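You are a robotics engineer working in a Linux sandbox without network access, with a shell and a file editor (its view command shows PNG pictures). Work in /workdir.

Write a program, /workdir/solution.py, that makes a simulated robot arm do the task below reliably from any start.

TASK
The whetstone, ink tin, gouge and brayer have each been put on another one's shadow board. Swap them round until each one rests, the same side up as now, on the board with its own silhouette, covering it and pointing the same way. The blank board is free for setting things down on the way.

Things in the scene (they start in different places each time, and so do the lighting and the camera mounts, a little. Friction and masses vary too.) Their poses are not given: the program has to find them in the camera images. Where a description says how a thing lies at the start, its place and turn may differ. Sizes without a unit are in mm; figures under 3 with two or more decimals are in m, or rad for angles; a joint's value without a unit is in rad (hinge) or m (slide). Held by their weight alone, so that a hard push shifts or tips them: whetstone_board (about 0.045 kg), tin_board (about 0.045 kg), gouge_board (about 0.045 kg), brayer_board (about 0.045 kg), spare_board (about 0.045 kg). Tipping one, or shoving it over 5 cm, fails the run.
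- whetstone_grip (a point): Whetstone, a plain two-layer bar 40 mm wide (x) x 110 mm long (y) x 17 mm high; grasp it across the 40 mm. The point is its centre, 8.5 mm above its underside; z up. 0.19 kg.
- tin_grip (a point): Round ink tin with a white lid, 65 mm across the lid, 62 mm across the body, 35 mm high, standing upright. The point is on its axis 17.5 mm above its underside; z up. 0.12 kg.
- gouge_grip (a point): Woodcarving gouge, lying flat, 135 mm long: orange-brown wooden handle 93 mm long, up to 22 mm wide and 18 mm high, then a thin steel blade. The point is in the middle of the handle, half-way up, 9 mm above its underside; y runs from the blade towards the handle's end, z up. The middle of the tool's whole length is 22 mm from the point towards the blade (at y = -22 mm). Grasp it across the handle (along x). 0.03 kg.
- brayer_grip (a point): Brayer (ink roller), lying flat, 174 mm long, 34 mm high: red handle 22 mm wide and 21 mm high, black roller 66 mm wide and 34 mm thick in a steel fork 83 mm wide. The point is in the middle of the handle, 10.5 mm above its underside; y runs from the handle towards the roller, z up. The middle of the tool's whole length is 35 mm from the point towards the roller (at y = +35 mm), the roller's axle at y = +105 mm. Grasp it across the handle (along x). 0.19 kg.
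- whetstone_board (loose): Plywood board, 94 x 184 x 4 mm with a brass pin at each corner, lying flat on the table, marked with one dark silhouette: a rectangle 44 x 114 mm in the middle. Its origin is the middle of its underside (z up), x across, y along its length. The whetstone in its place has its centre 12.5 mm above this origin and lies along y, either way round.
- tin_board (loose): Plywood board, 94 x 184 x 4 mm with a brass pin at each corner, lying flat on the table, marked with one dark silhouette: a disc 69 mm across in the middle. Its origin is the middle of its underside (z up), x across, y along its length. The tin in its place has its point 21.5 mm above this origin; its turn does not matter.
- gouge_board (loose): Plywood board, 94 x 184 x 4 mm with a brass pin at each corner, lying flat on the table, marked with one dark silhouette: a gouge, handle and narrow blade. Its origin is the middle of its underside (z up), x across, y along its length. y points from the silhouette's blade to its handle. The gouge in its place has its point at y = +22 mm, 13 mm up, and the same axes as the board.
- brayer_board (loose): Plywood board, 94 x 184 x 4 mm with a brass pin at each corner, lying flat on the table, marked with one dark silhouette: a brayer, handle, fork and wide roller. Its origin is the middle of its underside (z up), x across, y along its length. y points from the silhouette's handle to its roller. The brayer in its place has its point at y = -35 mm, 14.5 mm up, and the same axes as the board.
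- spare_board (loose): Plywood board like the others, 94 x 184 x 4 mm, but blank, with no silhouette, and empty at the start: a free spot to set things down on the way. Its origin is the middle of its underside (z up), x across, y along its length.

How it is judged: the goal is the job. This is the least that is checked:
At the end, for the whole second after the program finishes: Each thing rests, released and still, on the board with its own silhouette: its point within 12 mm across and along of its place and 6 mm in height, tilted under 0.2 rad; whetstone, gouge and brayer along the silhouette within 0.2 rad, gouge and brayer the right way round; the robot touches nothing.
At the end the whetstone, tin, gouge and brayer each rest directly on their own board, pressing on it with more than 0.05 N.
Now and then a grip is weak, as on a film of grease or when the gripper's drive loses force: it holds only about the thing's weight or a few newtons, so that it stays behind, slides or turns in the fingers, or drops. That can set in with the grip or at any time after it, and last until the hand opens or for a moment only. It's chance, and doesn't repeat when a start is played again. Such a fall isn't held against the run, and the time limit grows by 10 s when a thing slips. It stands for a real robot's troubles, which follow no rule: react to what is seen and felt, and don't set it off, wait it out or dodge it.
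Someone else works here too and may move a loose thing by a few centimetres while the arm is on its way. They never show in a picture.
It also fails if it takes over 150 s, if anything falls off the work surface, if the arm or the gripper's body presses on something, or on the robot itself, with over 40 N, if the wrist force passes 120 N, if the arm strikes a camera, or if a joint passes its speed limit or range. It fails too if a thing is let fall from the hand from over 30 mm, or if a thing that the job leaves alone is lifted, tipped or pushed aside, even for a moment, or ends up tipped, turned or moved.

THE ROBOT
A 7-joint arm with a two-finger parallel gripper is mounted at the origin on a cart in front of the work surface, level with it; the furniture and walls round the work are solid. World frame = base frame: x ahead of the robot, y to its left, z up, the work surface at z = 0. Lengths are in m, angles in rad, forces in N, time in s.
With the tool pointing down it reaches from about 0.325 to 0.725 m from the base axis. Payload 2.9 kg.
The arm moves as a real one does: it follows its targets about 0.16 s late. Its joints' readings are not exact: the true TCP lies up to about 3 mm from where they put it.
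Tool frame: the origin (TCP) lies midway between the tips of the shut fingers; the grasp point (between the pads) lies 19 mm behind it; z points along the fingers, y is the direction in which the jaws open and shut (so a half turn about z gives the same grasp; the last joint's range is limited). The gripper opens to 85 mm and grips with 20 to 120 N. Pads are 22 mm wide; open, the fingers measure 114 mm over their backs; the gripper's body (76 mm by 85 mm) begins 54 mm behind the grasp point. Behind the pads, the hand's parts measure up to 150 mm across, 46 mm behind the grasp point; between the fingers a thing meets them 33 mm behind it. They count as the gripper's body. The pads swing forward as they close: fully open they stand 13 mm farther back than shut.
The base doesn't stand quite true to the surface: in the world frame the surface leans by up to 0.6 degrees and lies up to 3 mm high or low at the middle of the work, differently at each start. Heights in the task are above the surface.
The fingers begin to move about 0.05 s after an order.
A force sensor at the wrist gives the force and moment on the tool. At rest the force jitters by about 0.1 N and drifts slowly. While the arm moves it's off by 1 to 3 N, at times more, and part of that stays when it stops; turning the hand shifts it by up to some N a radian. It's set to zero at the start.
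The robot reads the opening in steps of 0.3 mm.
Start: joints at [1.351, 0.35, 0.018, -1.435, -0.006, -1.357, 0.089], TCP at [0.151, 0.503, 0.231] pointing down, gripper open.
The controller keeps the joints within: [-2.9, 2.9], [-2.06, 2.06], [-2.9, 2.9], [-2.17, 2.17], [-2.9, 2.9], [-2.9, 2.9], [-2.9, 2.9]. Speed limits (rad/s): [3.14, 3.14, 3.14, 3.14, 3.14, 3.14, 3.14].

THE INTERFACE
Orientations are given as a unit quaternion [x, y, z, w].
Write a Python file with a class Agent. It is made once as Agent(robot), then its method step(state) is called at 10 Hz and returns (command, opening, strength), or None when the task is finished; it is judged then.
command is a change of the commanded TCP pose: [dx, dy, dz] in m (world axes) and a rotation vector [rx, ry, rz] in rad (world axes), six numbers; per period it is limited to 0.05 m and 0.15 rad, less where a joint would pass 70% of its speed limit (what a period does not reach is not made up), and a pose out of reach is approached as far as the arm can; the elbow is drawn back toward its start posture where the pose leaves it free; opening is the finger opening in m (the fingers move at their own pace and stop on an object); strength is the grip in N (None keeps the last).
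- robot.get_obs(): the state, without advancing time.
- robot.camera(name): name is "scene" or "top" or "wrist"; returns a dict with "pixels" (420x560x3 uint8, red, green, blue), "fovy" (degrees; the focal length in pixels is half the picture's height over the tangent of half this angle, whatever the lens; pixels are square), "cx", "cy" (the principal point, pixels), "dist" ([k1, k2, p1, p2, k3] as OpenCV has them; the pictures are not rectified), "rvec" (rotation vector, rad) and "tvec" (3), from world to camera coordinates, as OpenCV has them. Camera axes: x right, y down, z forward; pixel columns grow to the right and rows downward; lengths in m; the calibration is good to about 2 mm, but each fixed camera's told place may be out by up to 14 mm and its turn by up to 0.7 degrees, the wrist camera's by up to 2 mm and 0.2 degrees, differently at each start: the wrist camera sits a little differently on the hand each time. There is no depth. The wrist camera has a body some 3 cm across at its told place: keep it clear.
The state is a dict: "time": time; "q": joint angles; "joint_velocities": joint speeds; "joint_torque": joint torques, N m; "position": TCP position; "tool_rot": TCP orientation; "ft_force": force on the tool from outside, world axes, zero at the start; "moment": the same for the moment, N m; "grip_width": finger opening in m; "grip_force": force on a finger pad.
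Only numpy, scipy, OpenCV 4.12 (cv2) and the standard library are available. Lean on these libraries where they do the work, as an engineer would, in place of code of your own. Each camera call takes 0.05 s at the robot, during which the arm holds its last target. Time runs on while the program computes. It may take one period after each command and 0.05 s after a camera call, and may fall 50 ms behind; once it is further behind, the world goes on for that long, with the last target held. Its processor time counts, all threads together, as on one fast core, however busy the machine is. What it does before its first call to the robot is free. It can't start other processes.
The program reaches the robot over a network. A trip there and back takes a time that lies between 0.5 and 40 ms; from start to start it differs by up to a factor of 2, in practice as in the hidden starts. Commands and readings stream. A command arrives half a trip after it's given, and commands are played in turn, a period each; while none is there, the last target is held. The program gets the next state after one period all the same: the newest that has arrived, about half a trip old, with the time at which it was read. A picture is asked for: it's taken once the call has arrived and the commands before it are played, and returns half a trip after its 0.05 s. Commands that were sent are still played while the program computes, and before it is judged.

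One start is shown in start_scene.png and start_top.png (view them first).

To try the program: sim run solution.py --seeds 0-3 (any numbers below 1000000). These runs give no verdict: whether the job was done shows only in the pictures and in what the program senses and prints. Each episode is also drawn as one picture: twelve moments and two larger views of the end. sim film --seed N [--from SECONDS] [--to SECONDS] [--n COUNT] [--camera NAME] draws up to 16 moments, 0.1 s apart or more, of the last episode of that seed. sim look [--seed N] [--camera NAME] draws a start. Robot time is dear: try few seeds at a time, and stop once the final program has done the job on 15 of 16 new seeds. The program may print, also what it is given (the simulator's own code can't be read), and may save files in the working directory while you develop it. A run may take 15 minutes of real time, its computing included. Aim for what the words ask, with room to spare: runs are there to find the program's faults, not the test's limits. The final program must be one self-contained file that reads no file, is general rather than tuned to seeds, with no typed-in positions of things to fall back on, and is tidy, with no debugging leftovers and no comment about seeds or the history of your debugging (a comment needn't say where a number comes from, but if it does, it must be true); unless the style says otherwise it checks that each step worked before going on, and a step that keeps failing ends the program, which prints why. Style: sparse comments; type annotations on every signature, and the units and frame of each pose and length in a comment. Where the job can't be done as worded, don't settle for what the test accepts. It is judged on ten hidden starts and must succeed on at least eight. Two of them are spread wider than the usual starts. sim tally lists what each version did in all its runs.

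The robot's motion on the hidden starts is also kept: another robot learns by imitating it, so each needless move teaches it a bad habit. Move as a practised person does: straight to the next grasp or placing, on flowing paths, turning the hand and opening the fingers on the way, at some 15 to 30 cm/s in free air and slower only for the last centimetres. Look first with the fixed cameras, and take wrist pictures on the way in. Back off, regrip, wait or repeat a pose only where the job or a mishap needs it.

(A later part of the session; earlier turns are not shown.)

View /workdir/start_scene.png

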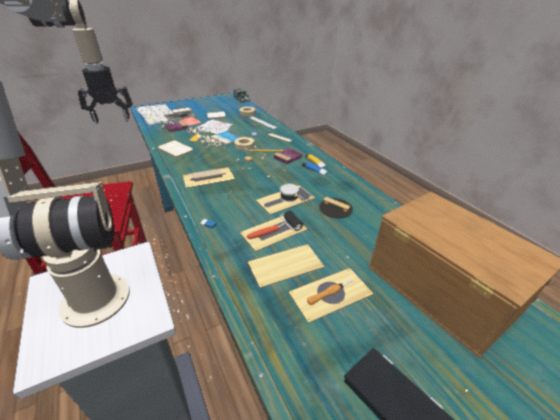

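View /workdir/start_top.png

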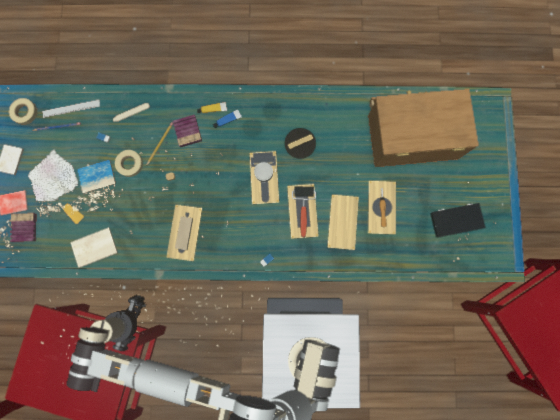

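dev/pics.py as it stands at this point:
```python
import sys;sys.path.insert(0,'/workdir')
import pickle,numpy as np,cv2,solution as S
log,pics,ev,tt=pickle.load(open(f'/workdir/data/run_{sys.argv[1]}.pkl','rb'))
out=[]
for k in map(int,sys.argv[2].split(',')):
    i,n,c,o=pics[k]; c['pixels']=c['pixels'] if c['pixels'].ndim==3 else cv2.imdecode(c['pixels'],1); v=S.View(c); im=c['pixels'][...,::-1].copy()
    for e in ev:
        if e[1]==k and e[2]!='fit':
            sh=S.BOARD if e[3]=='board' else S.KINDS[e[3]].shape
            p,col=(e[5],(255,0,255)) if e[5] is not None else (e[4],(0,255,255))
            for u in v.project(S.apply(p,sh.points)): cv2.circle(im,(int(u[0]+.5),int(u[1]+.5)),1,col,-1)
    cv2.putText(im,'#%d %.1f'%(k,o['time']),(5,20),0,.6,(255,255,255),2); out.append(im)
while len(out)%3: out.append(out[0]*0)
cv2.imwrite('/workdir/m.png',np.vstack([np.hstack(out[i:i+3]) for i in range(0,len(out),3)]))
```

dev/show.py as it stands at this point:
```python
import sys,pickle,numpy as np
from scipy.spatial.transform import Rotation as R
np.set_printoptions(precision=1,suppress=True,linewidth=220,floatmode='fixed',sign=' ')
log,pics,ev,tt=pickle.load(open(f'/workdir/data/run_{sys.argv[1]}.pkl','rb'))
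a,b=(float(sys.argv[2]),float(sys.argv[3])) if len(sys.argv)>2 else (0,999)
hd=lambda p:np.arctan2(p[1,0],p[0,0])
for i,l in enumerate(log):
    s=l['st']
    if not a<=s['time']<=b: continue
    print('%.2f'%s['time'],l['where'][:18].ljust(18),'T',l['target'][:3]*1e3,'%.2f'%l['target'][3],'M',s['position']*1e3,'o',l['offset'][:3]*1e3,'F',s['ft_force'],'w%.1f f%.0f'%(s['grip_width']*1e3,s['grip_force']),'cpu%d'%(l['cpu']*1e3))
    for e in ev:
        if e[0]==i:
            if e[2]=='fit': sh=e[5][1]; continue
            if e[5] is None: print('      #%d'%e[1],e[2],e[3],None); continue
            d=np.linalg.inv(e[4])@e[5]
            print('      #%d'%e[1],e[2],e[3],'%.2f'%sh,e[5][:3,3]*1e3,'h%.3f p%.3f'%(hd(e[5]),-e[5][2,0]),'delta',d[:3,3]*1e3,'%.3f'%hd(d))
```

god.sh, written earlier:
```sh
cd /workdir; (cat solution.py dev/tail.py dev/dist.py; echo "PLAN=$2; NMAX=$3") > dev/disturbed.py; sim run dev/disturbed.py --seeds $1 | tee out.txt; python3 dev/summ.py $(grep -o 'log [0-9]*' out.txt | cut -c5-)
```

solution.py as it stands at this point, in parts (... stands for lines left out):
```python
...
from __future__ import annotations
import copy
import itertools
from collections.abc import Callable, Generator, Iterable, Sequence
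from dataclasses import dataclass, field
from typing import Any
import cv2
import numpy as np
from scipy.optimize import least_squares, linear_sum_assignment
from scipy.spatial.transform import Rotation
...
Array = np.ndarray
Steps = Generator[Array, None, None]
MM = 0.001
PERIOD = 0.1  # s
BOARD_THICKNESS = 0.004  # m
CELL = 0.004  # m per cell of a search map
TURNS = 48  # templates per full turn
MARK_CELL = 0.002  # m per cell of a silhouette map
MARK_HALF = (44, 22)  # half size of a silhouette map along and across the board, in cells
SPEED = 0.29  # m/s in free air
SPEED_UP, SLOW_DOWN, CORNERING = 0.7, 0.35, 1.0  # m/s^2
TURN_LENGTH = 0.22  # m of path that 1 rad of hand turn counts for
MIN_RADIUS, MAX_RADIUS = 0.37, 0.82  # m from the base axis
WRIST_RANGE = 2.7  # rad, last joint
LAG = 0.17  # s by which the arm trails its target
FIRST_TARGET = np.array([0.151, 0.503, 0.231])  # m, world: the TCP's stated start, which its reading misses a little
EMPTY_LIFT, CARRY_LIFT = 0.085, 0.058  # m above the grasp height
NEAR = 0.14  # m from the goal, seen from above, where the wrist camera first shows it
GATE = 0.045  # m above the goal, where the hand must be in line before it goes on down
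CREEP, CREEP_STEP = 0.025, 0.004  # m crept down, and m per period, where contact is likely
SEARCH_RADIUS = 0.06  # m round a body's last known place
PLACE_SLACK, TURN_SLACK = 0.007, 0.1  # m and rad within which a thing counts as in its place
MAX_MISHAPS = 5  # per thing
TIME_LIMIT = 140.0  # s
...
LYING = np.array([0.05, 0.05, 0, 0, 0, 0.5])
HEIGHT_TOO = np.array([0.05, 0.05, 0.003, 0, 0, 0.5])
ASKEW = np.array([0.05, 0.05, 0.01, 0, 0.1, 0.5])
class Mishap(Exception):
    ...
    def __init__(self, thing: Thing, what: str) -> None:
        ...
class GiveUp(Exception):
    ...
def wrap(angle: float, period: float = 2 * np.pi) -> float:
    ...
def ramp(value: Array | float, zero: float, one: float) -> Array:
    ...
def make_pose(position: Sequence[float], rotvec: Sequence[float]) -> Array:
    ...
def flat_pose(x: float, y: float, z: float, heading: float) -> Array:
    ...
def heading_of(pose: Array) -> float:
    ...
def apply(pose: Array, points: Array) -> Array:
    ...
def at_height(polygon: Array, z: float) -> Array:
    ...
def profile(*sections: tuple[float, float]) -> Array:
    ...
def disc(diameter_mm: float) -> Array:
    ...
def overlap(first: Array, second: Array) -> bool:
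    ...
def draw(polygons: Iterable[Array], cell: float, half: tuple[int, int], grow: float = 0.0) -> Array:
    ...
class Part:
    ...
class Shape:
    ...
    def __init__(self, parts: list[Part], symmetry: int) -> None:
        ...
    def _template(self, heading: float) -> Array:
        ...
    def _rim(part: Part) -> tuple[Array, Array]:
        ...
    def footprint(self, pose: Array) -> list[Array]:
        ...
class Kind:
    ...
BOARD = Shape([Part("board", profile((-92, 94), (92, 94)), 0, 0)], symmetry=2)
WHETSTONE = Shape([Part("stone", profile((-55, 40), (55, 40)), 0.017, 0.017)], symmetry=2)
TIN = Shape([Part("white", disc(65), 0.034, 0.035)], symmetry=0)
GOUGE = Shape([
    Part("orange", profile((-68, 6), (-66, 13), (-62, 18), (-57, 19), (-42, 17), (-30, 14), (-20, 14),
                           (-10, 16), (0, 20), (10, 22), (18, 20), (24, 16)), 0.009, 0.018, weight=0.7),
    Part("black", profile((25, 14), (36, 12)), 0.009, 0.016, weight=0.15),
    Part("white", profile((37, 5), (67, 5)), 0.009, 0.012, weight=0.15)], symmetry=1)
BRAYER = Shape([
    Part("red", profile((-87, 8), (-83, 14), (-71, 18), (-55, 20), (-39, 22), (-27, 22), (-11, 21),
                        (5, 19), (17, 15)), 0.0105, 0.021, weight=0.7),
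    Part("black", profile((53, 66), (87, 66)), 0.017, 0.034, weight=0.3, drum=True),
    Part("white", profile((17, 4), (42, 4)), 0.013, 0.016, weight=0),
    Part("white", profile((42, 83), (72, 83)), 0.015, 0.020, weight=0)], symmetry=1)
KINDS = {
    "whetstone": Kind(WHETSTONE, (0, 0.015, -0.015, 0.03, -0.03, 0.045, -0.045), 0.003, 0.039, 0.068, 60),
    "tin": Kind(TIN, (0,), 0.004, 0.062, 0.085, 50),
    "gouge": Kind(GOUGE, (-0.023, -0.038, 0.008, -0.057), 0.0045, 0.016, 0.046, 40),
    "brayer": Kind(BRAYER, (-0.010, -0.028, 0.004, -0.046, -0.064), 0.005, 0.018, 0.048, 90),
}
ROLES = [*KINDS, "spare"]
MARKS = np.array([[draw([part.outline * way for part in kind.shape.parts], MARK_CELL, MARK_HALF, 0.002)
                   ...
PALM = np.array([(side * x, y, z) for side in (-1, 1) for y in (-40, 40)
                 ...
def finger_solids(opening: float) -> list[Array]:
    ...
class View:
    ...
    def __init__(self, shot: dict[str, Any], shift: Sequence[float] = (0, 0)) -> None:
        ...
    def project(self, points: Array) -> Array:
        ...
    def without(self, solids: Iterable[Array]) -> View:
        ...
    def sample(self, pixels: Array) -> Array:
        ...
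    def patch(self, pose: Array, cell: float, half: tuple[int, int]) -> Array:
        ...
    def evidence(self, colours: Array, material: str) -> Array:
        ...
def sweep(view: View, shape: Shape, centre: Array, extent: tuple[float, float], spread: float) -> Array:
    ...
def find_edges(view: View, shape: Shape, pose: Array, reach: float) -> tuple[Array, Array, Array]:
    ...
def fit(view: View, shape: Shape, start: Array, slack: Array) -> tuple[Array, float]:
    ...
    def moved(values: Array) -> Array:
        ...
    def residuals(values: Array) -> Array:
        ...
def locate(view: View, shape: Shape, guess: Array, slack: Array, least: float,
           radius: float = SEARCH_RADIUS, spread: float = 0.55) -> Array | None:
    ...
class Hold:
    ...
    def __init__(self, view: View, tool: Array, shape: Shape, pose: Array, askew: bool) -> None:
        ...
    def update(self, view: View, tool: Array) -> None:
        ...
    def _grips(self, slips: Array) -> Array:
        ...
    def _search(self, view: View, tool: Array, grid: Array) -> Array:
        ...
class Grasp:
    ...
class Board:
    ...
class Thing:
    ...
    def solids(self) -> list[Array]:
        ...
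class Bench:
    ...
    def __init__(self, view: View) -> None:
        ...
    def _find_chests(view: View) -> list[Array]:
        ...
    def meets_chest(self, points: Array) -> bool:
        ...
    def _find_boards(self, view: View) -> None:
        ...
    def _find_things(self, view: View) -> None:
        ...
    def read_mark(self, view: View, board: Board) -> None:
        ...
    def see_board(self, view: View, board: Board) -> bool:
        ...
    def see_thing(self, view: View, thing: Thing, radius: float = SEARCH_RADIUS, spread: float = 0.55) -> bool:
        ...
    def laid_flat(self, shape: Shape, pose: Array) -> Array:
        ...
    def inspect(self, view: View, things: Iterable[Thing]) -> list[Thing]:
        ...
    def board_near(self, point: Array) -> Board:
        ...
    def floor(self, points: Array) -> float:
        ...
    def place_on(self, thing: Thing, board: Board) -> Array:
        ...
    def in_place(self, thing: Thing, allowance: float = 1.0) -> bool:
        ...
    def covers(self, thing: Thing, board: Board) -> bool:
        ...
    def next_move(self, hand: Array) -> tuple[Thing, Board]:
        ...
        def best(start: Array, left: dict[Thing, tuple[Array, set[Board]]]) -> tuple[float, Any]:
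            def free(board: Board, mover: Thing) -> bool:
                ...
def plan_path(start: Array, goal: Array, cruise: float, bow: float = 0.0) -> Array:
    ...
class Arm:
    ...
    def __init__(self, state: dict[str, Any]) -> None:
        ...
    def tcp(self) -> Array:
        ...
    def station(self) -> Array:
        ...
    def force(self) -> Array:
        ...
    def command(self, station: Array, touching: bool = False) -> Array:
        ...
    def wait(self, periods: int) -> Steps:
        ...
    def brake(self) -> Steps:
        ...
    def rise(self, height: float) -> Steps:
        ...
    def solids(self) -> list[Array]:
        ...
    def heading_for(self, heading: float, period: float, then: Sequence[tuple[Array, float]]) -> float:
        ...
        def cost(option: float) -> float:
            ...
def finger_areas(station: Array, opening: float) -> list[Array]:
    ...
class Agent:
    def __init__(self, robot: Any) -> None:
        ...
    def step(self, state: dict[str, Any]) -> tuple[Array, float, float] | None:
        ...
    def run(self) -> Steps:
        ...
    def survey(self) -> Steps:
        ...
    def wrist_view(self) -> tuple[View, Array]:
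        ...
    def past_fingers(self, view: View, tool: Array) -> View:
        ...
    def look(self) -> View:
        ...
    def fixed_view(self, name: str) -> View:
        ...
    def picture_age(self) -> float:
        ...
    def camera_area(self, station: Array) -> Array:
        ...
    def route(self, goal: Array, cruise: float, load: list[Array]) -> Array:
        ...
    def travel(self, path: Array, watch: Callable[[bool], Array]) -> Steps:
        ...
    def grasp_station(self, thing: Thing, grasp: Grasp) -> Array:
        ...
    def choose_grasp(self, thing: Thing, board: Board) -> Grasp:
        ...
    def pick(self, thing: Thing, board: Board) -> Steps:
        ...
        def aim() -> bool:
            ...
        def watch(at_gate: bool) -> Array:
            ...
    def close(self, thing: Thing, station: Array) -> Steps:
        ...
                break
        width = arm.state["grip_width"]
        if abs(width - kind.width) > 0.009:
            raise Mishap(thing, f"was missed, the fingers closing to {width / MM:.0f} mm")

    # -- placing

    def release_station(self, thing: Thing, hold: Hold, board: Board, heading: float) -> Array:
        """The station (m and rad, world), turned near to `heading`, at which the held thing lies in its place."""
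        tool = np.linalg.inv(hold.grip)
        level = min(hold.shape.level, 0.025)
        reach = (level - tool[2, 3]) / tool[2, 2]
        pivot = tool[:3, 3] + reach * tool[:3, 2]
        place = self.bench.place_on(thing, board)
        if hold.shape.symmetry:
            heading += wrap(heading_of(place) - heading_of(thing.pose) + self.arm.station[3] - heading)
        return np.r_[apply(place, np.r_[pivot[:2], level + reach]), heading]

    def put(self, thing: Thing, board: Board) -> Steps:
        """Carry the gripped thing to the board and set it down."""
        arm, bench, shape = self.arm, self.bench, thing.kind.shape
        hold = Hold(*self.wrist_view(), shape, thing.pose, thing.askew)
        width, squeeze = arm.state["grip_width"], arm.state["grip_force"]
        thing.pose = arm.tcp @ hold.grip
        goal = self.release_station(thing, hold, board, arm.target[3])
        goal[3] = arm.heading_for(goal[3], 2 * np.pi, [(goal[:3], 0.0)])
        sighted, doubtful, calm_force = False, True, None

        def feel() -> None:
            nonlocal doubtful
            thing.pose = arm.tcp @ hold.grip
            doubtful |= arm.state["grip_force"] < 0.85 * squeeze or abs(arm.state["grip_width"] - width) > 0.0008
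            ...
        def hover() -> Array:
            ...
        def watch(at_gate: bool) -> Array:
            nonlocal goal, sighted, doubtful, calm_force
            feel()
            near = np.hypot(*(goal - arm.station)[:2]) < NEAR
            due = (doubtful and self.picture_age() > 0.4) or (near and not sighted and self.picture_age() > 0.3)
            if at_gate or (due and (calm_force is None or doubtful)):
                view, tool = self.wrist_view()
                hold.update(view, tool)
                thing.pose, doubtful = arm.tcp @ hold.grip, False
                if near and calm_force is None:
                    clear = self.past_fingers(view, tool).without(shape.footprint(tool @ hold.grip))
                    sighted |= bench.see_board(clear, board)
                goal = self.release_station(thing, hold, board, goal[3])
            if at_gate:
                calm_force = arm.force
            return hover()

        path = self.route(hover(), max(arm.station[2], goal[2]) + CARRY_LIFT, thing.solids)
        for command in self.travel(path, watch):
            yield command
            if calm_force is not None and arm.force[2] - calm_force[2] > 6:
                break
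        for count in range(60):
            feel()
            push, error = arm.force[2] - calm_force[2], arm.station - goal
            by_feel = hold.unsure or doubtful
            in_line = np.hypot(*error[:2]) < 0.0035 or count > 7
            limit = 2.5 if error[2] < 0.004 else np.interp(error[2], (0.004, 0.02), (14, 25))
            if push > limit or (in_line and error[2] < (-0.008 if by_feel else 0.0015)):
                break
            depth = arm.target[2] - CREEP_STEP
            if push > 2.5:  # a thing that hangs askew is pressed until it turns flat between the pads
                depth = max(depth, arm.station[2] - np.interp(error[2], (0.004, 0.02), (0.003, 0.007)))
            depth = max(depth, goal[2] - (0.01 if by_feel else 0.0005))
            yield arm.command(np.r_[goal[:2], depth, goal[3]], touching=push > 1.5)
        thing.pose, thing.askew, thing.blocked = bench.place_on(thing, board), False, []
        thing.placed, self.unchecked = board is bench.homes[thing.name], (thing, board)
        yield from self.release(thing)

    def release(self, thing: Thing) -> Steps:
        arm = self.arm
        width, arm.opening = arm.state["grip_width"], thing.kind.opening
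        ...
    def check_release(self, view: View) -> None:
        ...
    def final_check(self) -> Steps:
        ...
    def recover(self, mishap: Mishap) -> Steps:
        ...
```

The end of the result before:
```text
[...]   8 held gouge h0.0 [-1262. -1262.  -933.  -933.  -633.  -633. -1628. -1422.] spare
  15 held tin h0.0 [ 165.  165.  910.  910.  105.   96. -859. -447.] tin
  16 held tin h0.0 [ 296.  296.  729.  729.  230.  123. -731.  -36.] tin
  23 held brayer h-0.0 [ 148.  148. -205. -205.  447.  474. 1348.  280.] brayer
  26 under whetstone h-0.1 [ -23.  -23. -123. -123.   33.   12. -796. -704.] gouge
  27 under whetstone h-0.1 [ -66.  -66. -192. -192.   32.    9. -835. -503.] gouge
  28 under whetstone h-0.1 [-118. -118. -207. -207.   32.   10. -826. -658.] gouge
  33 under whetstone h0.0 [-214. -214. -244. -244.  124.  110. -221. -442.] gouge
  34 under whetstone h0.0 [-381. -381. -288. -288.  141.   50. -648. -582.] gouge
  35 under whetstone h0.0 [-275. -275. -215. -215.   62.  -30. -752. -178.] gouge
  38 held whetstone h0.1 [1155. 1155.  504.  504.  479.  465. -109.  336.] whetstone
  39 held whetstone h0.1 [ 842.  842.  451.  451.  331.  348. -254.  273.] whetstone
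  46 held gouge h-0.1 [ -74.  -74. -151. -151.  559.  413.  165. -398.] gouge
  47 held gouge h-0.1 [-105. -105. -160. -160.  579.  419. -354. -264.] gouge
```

```bash
cd /workdir && python3 - <<'E'
s=open('solution.py').read()
def rep(a,b):
    global s
    assert s.count(a)==1,(s.count(a),a)
    s=s.replace(a,b)
rep('''hold: Hold, board: Board, heading: float) -> Array:
        """The station (m and rad, world), turned near to `heading`, at which the held thing lies in its place."""''',
'''hold: Hold, place: Array, heading: float) -> Array:
        """The station, turned near to `heading`, at which the held thing lies flat at the world pose `place`."""''')
rep('''        pivot = tool[:3, 3] + reach * tool[:3, 2]
        place = self.bench.place_on(thing, board)
''','''        pivot = tool[:3, 3] + reach * tool[:3, 2]  # m, thing frame: about where the pads hold it
''')
rep('''        goal = self.release_station(thing, hold, board, arm.target[3])
''','''        on_board = np.linalg.inv(board.pose) @ bench.place_on(thing, board)  # thing to board frame
        goal = self.release_station(thing, hold, board.pose @ on_board, arm.target[3])
''')
rep('''                    sighted |= bench.see_board(clear, board)
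                goal = self.release_station(thing, hold, board, goal[3])
''','''                    if bench.see_board(clear, board):
                        sighted = True
                        bench.read_mark(clear, board)
                goal = self.release_station(thing, hold, board.pose @ on_board, goal[3])
''')
rep("thing.pose, thing.askew, thing.blocked = bench.place_on(thing, board), False, []","thing.pose, thing.askew, thing.blocked = board.pose @ on_board, False, []")
open('solution.py','w').write(s)
E
bash dev/god.sh 23 "[('put','drop',0.4)]" 12; bash dev/god.sh 27 "[('put','drop','on')]" 12
```

```text
seed 23: ran (45.03 s, 0.97 s of it while the program computed)
  peaks (forces smoothed over 0.04 s; joint_speed as a share of its limit): {'wrist_N': 20.08, 'joint_speed': 0.23}
  printed:
    5.2 FAKE drop tin
    5.5 s: the tin slipped out of the fingers
    9.3 FAKE drop gouge
    9.8 s: the gouge slipped out of the fingers
    16.9 FAKE drop whetstone
    17.6 s: the whetstone slipped out of the fingers
    22.2 FAKE drop brayer
    22.6 s: the brayer slipped out of the fingers
    37.6 s: the tin is not where it was set down
    40.6 s: the tin was missed, the fingers closing to 0 mm
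    giving up: the tin is nowhere to be seen lying the right side up
    log 5122
seed 23 drawn, picture: /workdir/pics/film_19_23.png
1 run
== 5122 43.2s 71 pics; offset [ 1.4 -0.8 -0.2] nominal [ 1.9 -0.7  0.3]
  5.3 #7 held39 tin 0.41 [-1.3  0.1 -4.9] pitch 0.04
  6.2 #8 wrist JUMP tin 0.38 [  89.0 -123.9   10.9] -0.02 hand dist 106
  6.2 #8 wrist locate brayer NONE pick
  9.4 #14 held82 gouge 0.57 [ 0.0 -0.0  0.0] pitch -0.00
  10.4 #15 wrist JUMP gouge 0.95 [23.4 47.2 -3.6] -0.04 hand dist 40
  17.1 #29 held58 whetstone 0.14 [ 23.0   0.0 -14.7] pitch -0.35
  18.2 #30 wrist JUMP whetstone 0.93 [-5.0 10.6 -1.0] -0.14 hand dist 47
  19.2 #31 wrist locate brayer NONE pick
  22.3 #37 held91 brayer 0.60 [-0.4  0.0 -1.4] pitch 0.04
  34.3 #54 wrist JUMP tin 0.48 [  4.8  11.9  43.2] 0.00 hand dist 95
  34.5 #55 wrist JUMP tin 0.40 [-18.2 -13.3   0.5] 0.00 hand dist 46
  35.3 #56 wrist locate tin NONE pick
  37.6 #59 wrist locate tin NONE recover/rise
  38.1 #60 wrist JUMP tin 0.36 [-67.7  99.0 -29.1] -0.00 hand dist 23
  38.8 #62 wrist locate tin NONE pick
  41.6 #63 wrist locate tin NONE recover/rise
  41.6 #64 top locate tin NONE recover/rise
  41.6 #65 scene locate tin NONE recover/rise
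  43.0 #66 wrist locate tin NONE rise
  43.0 #67 top locate tin NONE rise
  43.0 #68 scene locate tin NONE rise
  placed g(4,0,0.00) b(-0,3,-0.01) w(-1,0,0.01)
  force [('36.7', 'put/release', 20), ('3.5', 'put', 14), ('36.5', 'put', 12), ('28.5', 'put', 10)]
  5.3 weak z67 55/61 55/61 0/65 0/59 0/45 0/43 0/58 0/72 0/84 0/85
  9.4 weak z71 38/13 38/13 0/17 0/12 0/0 0/6 0/21 0/36 0/46 0/46
  17.1 weak z68 64/38 64/38 0/42 0/37 0/14 0/1 0/0 0/0 0/6 0/21
  22.3 weak z71 88/17 88/17 3/20 0/15 0/1 0/6 0/21 0/36 0/48 0/48
seed 27: ran (37.46 s, 0.55 s of it while the program computed)
  peaks (forces smoothed over 0.04 s; joint_speed as a share of its limit): {'wrist_N': 23.0, 'joint_speed': 0.44}
  printed:
    4.2 FAKE drop tin
    4.6 s: the tin slipped out of the fingers
    8.5 FAKE drop gouge
    8.9 s: the gouge slipped out of the fingers
    23.5 FAKE drop whetstone
    23.8 s: the whetstone slipped out of the fingers
    done: every thing lies on its own silhouette
    log 7676
seed 27 drawn, picture: /workdir/pics/film_20_27.png
1 run
== 7676 35.7s 60 pics; offset [ 0.8 -1.4  1.0] nominal [ 1.8 -1.0  0.2]
  4.3 #7 held38 tin 0.32 [ 0.0 -0.0 -5.0] pitch 0.00
  5.3 #8 wrist JUMP tin 0.66 [-4.1 36.1 22.9] -0.00 hand dist 92
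  5.3 #8 wrist locate whetstone NONE pick
  8.6 #14 held82 gouge 0.45 [ 2.0 -0.0  4.0] pitch 0.00
  9.6 #15 wrist JUMP gouge 0.71 [-25.3 -75.6   3.7] -0.58 hand dist 137
  23.6 #37 held58 whetstone 0.71 [ 4.0 -0.0 -6.8] pitch -0.12
  24.4 #38 wrist locate whetstone NONE recover/rise
  24.4 #39 top locate whetstone NONE recover/rise
  24.4 #40 scene locate whetstone NONE recover/rise
  25.8 #41 wrist JUMP whetstone 0.48 [-24.9  89.0  16.9] 0.08 hand dist 146
  33.1 #53 wrist locate whetstone NONE put
  35.7 #57 top locate board NONE run
  35.7 #57 top locate board NONE run
  placed t(-0,1,0.00) g(2,4,0.00) b(3,1,0.01) w(0,-2,-0.01) T:t(3,2,0.00) T:g(3,5,0.00)
  force [('15.2', 'put/release', 15), ('3.5', 'put', 14), ('33.1', 'put', 12), ('27.9', 'put', 12)]
  4.3 weak z67 55/61 55/61 0/65 0/59 0/45 0/43 0/58 0/72 0/84 0/85
  8.6 weak z69 39/14 39/14 0/18 0/12 0/0 0/6 0/21 0/36 0/46 0/46
  23.6 weak z67 66/38 66/38 0/42 0/37 0/21 0/20 0/35 0/50 0/64 0/68
```

View /workdir/pics/film_19_23.png

```bash
cd /workdir && python3 dev/pics.py 5122 8,54,55,56,57,58,59,60,63; python3 dev/show.py 5122 33.5 41 | cut -c1-170
```

View /workdir/m.png

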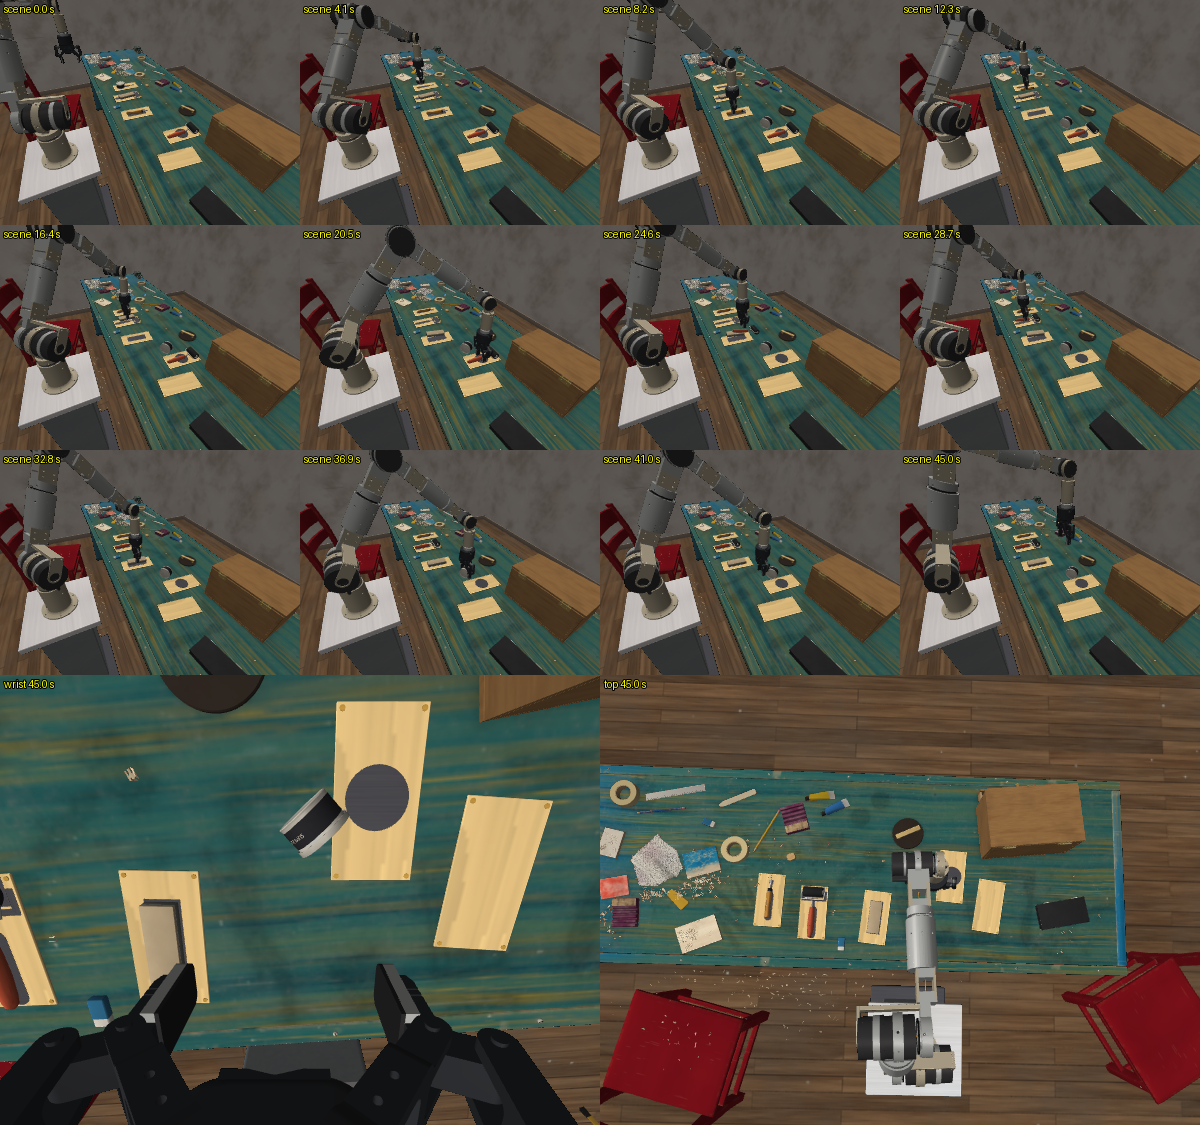

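```text
33.52 pick               T [ 438.4  145.6   62.5] -0.11 M [ 432.2  147.1   15.0] o [ 1.2 -0.9  0.9] F [-0.3 -0.5 -0.5] w68.0 f0 cpu0
33.62 pick               T [ 444.2  137.1   82.1] -0.11 M [ 432.4  147.6   29.2] o [ 0.8 -1.0  0.9] F [-0.5  0.5 -0.7] w68.0 f0 cpu0
33.72 pick               T [ 454.2  122.3   95.7] -0.11 M [ 434.3  147.8   47.9] o [ 0.7 -0.9  0.9] F [-0.2  0.6  0.1] w68.0 f0 cpu77
      #53 locate board 0.79 [ 438.2  147.3    5.4] h-0.112 p-0.000 delta [ 0.6 -0.1  0.3] -0.001
      #53 locate whetstone 0.88 [ 437.3  147.7    5.4] h-0.105 p-0.000 delta [-0.4  0.2  0.0] 0.005
33.87 pick               T [ 468.7  100.9  102.8] -0.10 M [ 439.5  145.0   72.2] o [ 0.6 -0.8  0.9] F [-0.8  0.1 -0.1] w73.7 f0 cpu0
33.97 pick               T [ 484.6   77.4  103.9] -0.10 M [ 447.0  134.3   84.3] o [ 0.5 -0.8  0.8] F [-0.2  0.1  0.1] w84.6 f0 cpu1
34.07 pick               T [ 500.5   53.9  103.9] -0.10 M [ 459.5  117.5   94.5] o [ 0.5 -0.7  0.8] F [-1.4  0.5  0.1] w84.9 f0 cpu0
34.17 pick               T [ 516.3   30.6  103.8] -0.10 M [ 475.3   96.5  101.2] o [ 0.5 -0.7  0.7] F [-0.6  0.0  0.1] w84.9 f0 cpu0
34.27 pick               T [ 531.9   13.5  111.3] -0.09 M [ 491.1   73.5  103.3] o [ 0.5 -0.7  0.7] F [-0.6  0.1  0.6] w84.9 f0 cpu84
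      #54 locate board 0.29 [ 587.8 -115.8    7.0] h-0.098 p-0.000 delta [-2.3  0.8  0.0] -0.008
      #54 locate tin 0.48 [559.4 -14.1  46.2] h0.000 p-0.502 delta [  4.8  11.9  43.2] 0.000
34.42 pick               T [545.1  -0.1 114.8] -0.09 M [ 512.5   36.2  105.1] o [ 0.5 -0.7  0.7] F [ 0.3 -2.8 -0.4] w84.9 f0 cpu0
34.52 pick               T [540.4  -1.8 109.0] -0.09 M [ 524.1   23.3  109.0] o [ 0.5 -0.7  0.7] F [ 0.5 -0.1 -0.0] w84.9 f0 cpu70
      #55 locate board 0.67 [ 588.4 -116.4    7.0] h-0.088 p-0.000 delta [ 0.6 -0.5  0.0] 0.010
      #55 locate tin 0.40 [541.2 -27.5   3.5] h0.000 p-0.169 delta [-18.2 -13.3   0.5] 0.000
34.67 pick               T [535.3  -4.6 100.5] -0.09 M [ 539.6    5.1  113.2] o [ 0.4 -0.6  0.5] F [ 0.6 -1.9  0.2] w84.9 f0 cpu0
34.77 pick               T [531.7  -6.8  93.7] -0.09 M [ 540.0    1.2  110.9] o [ 0.2 -0.5  0.6] F [-0.6 -0.5 -0.4] w84.9 f0 cpu0
34.88 pick               T [538.0 -20.4  78.8] -0.09 M [540.0  -0.4 106.3] o [ 0.4 -0.2  0.7] F [-0.3 -0.6  0.2] w84.9 f0 cpu0
34.98 pick               T [540.7 -26.5  63.3] -0.09 M [536.3  -3.6  98.0] o [ 0.6 -0.1  0.7] F [-2.0  0.0  0.8] w84.9 f0 cpu0
35.08 pick               T [541.0 -27.6  50.9] -0.09 M [538.2 -10.2  85.5] o [ 1.0 -0.1  0.6] F [ 0.1 -0.5  0.3] w84.9 f0 cpu0
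35.17 pick               T [541.0 -27.6  42.4] -0.09 M [540.0 -22.5  71.1] o [ 1.1 -0.1  0.6] F [ 0.2 -0.6  0.5] w84.9 f0 cpu0
35.27 pick               T [541.1 -27.6  37.9] -0.09 M [540.3 -31.5  58.3] o [ 1.0 -0.2  0.6] F [-0.7 -2.5  0.0] w84.9 f0 cpu91
      #56 locate board 0.67 [ 589.0 -116.9    7.0] h-0.090 p-0.000 delta [ 0.7 -0.5  0.0] -0.003
      #56 locate tin None
35.42 pick               T [541.1 -27.5  35.8] -0.09 M [541.4 -27.3  45.4] o [ 1.1 -0.2  0.6] F [-0.3 -0.0 -0.6] w84.9 f0 cpu0
35.52 pick               T [541.2 -27.5  31.8] -0.09 M [541.6 -26.3  40.7] o [ 1.2  0.0  0.7] F [-0.3  0.0 -0.1] w84.9 f0 cpu0
35.62 pick               T [541.2 -27.5  27.8] -0.09 M [541.7 -26.9  37.3] o [ 1.2  0.1  0.7] F [-0.6  0.2 -0.1] w84.9 f0 cpu2
35.73 pick               T [541.2 -27.5  23.8] -0.09 M [541.6 -27.7  33.7] o [ 1.3  0.0  0.6] F [-0.4 -0.6 -0.7] w84.9 f0 cpu0
35.83 pick               T [541.2 -27.5  19.8] -0.09 M [541.5 -28.8  29.7] o [ 1.3 -0.2  0.6] F [ 0.2 -0.8  0.1] w84.9 f0 cpu0
35.92 pick               T [541.2 -27.5  15.8] -0.09 M [541.3 -29.9  25.8] o [ 1.3 -0.6  0.5] F [-0.4 -0.8  0.3] w84.9 f0 cpu0
36.02 pick               T [541.2 -27.5  11.8] -0.09 M [541.2 -29.8  21.8] o [ 1.3 -0.9  0.5] F [-0.2 -0.3 -0.4] w84.9 f0 cpu2
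36.12 pick               T [541.2 -27.5  11.0] -0.09 M [541.3 -28.9  17.9] o [ 1.3 -1.1  0.4] F [ 0.0 -0.6  0.0] w84.9 f0 cpu0
36.23 pick               T [541.2 -27.5  11.0] -0.09 M [541.2 -28.4  14.2] o [ 1.3 -1.2  0.4] F [-0.2 -0.7 -0.3] w84.9 f0 cpu0
36.33 pick/close         T [541.2 -27.5  11.0] -0.09 M [541.2 -27.7  12.2] o [ 1.3 -1.2  0.5] F [-0.3 -0.5 -0.1] w84.9 f0 cpu1
36.42 pick/close         T [541.2 -27.5  12.2] -0.09 M [541.3 -27.2  11.5] o [ 1.3 -1.2  0.5] F [-0.3 -0.6  0.2] w79.3 f0 cpu0
36.52 put                T [541.2 -27.5  15.7] -0.09 M [541.5 -26.9  12.2] o [ 1.4 -1.1  0.7] F [-4.3  1.0 12.1] w66.2 f54 cpu74
      #58 held14 tin 0.93 [541.6 -27.5   3.7] h0.000 p-0.170 delta [ 0.0  0.0 -0.0] 0.000
      #58 locate board 0.48 [ 588.8 -117.2    7.0] h-0.088 p-0.000 delta [-0.2 -0.3  0.0] 0.002
36.73 put/release        T [541.2 -27.5  15.7] -0.09 M [541.9 -26.9  12.4] o [ 1.4 -1.1  0.7] F [-2.2  0.0 20.0] w65.3 f50 cpu0
36.83 final_check/rise   T [541.2 -27.5  19.0] -0.09 M [541.7 -26.2  11.0] o [ 1.5 -0.8 -0.0] F [-0.1  0.8 -2.5] w71.3 f0 cpu0
36.92 final_check/rise   T [541.2 -27.5  28.7] -0.09 M [540.8 -26.7  11.5] o [ 1.4 -0.7 -0.6] F [ 0.2 -0.5 -0.9] w84.1 f0 cpu0
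37.02 final_check/rise   T [541.2 -27.5  44.4] -0.09 M [539.1 -27.5  14.6] o [ 1.0 -0.8 -0.7] F [ 0.0 -0.7 -0.6] w84.9 f0 cpu0
37.12 final_check/rise   T [541.2 -27.5  59.0] -0.09 M [537.2 -27.6  22.6] o [ 0.4 -0.8 -0.7] F [-0.5 -0.3 -0.5] w84.9 f0 cpu0
37.23 final_check/rise   T [541.2 -27.5  70.4] -0.09 M [539.1 -27.7  36.6] o [ 0.3 -0.8 -0.6] F [ 0.0 -0.1  0.2] w84.9 f0 cpu1
37.33 final_check/rise   T [541.2 -27.5  78.4] -0.09 M [540.9 -27.6  51.5] o [ 0.3 -0.8 -0.6] F [ 0.2 -0.2 -0.0] w84.9 f0 cpu0
37.42 final_check/rise   T [541.2 -27.5  83.0] -0.09 M [541.8 -27.6  64.3] o [ 0.4 -0.8 -0.6] F [ 0.4 -0.8  0.1] w84.9 f0 cpu0
37.52 final_check/rise   T [541.2 -27.5  85.0] -0.09 M [542.1 -27.6  74.0] o [ 0.5 -0.8 -0.6] F [ 0.6 -0.3  0.9] w84.9 f0 cpu0
37.62 recover/rise       T [541.2 -27.5  87.7] -0.09 M [542.1 -27.5  80.3] o [ 0.6 -0.8 -0.6] F [-0.3 -0.1  0.0] w84.9 f0 cpu49
      #59 locate board 0.72 [ 589.0 -116.7    7.0] h-0.090 p-0.000 delta [ 0.1  0.6  0.0] -0.002
      #59 locate tin None
37.78 recover/rise       T [541.2 -27.5  91.7] -0.09 M [541.9 -27.5  85.0] o [ 0.7 -0.8 -0.6] F [-0.2 -0.5 -0.0] w84.9 f0 cpu1
37.88 recover/rise       T [541.2 -27.5  93.0] -0.09 M [541.7 -27.6  87.4] o [ 0.8 -0.8 -0.5] F [-0.1 -0.5 -0.3] w84.9 f0 cpu0
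37.98 recover/wait       T [541.2 -27.5  93.0] -0.09 M [541.8 -27.6  90.6] o [ 0.9 -0.8 -0.5] F [ 0.2 -0.3 -0.2] w84.9 f0 cpu0
38.08 pick               T [539.5 -26.8  90.6] -0.09 M [541.8 -27.6  92.7] o [ 1.0 -0.8 -0.4] F [-0.2 -0.5  0.0] w84.9 f0 cpu68
      #60 locate tin 0.36 [520.9 -18.3 -22.1] h0.000 p0.009 delta [-67.7  99.0 -29.1] -0.002
38.23 pick               T [534.5 -24.5  83.6] -0.09 M [541.8 -27.5  93.7] o [ 1.1 -0.8 -0.3] F [-0.3 -0.4 -0.1] w84.9 f0 cpu0
38.33 pick               T [527.2 -21.3  71.7] -0.09 M [542.3 -27.4  93.7] o [ 1.4 -0.9  0.0] F [-0.3 -0.1  0.5] w84.9 f0 cpu95
      #61 locate board 0.79 [ 589.0 -116.5    7.0] h-0.091 p-0.000 delta [ 0.0  0.1  0.0] -0.000
      #61 locate tin 0.38 [520.1 -18.2 -23.5] h0.000 p0.018 delta [ -0.8   0.2 -26.5] 0.000
38.48 pick               T [522.4 -19.1  59.4] -0.09 M [537.4 -25.6  86.3] o [ 1.5 -1.0  0.1] F [-0.2 -0.7  0.9] w84.9 f0 cpu1
38.58 pick               T [520.4 -18.3  49.3] -0.09 M [531.8 -22.3  77.5] o [ 1.7 -1.0  0.1] F [-0.0 -0.4  0.1] w84.9 f0 cpu0
38.68 pick               T [520.1 -18.2  42.0] -0.09 M [527.2 -19.9  69.1] o [ 1.8 -1.0  0.2] F [-0.9 -0.7  0.4] w84.9 f0 cpu0
38.78 pick               T [520.1 -18.2  37.9] -0.09 M [523.8 -18.1  59.2] o [ 1.9 -0.9  0.2] F [-0.4 -0.4 -0.4] w84.9 f0 cpu82
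      #62 locate board 0.68 [ 588.9 -117.1    7.0] h-0.091 p-0.000 delta [-0.1 -0.5  0.0] -0.001
      #62 locate tin None
38.93 pick               T [520.1 -18.2  36.0] -0.09 M [521.0 -17.3  47.0] o [ 2.0 -0.8  0.3] F [-0.1  0.0  0.2] w84.9 f0 cpu0
39.03 pick               T [520.1 -18.2  32.0] -0.09 M [520.3 -17.9  41.9] o [ 2.0 -0.7  0.4] F [-0.3 -0.2  0.0] w84.9 f0 cpu0
39.13 pick               T [520.1 -18.2  28.0] -0.09 M [520.0 -18.6  38.2] o [ 2.0 -0.8  0.5] F [ 0.1 -0.3  0.2] w84.9 f0 cpu0
39.23 pick               T [520.1 -18.2  24.0] -0.09 M [519.7 -18.6  34.3] o [ 1.9 -0.9  0.5] F [-0.3 -0.1  0.1] w84.9 f0 cpu1
39.33 pick               T [520.1 -18.2  20.0] -0.09 M [519.6 -18.7  30.3] o [ 1.9 -1.0  0.4] F [-0.4  0.2 -0.3] w84.9 f0 cpu0
39.43 pick               T [520.1 -18.2  16.0] -0.09 M [519.6 -18.9  26.2] o [ 1.8 -1.1  0.4] F [-0.2 -0.5 -0.0] w84.9 f0 cpu0
39.53 pick               T [520.1 -18.2  12.0] -0.09 M [519.5 -18.9  22.2] o [ 1.7 -1.2  0.4] F [-0.3 -0.2 -0.1] w84.9 f0 cpu0
39.63 pick               T [520.1 -18.2  11.0] -0.09 M [519.5 -18.9  18.3] o [ 1.6 -1.3  0.4] F [ 0.2  0.2  0.2] w84.9 f0 cpu0
39.73 pick               T [520.1 -18.2  11.0] -0.09 M [519.5 -18.9  14.6] o [ 1.5 -1.4  0.4] F [-0.3 -0.0  0.1] w84.9 f0 cpu0
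39.83 pick/close         T [520.1 -18.2  11.0] -0.09 M [519.6 -18.3  12.5] o [ 1.5 -1.4  0.4] F [-0.5 -0.3 -0.4] w84.9 f0 cpu1
39.93 pick/close         T [520.1 -18.2  12.2] -0.09 M [519.8 -17.9  11.7] o [ 1.5 -1.4  0.4] F [-0.2 -0.7 -0.3] w79.3 f0 cpu0
40.03 pick/close         T [520.1 -18.2  12.2] -0.09 M [519.9 -17.6  11.4] o [ 1.5 -1.4  0.4] F [-0.2 -0.6 -0.0] w65.9 f0 cpu0
40.13 pick/close         T [520.1 -18.2  12.2] -0.09 M [519.9 -17.4  11.4] o [ 1.5 -1.4  0.4] F [-0.1 -0.5 -0.1] w51.1 f0 cpu0
40.23 pick/close         T [520.1 -18.2  12.2] -0.09 M [519.6 -17.1  11.4] o [ 1.5 -1.4  0.4] F [-0.6  0.1  0.1] w35.6 f0 cpu0
40.33 pick/close         T [520.1 -18.2  12.2] -0.09 M [519.1 -17.3  11.6] o [ 1.5 -1.4  0.4] F [-2.5 -0.8  1.6] w19.9 f13 cpu0
40.43 pick/close         T [520.1 -18.2  12.2] -0.09 M [519.5 -17.1  11.5] o [ 1.5 -1.4  0.4] F [ 0.3  0.3  1.2] w4.5 f7 cpu0
40.53 pick/close         T [520.1 -18.2  12.2] -0.09 M [519.5 -17.1  11.5] o [ 1.5 -1.4  0.4] F [-0.0 -0.5  0.7] w0.0 f0 cpu0
40.63 recover/brake      T [520.1 -18.2  21.5] -0.09 M [519.6 -17.1  11.5] o [ 1.5 -1.4  0.4] F [ 0.2 -0.3  0.4] w0.0 f0 cpu0
40.73 recover/rise       T [520.1 -18.2  24.9] -0.09 M [519.6 -17.2  11.5] o [ 1.4 -1.2  0.3] F [ 0.2 -0.3  0.1] w5.9 f0 cpu1
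40.83 recover/rise       T [520.1 -18.2  34.9] -0.09 M [517.4 -17.2  14.4] o [ 0.9 -1.0  0.3] F [-0.1 -0.5 -0.1] w20.8 f0 cpu0
40.93 recover/rise       T [520.1 -18.2  51.1] -0.09 M [517.2 -17.3  20.3] o [ 0.5 -0.9  0.2] F [-0.9 -0.2  0.2] w35.6 f0 cpu0
```

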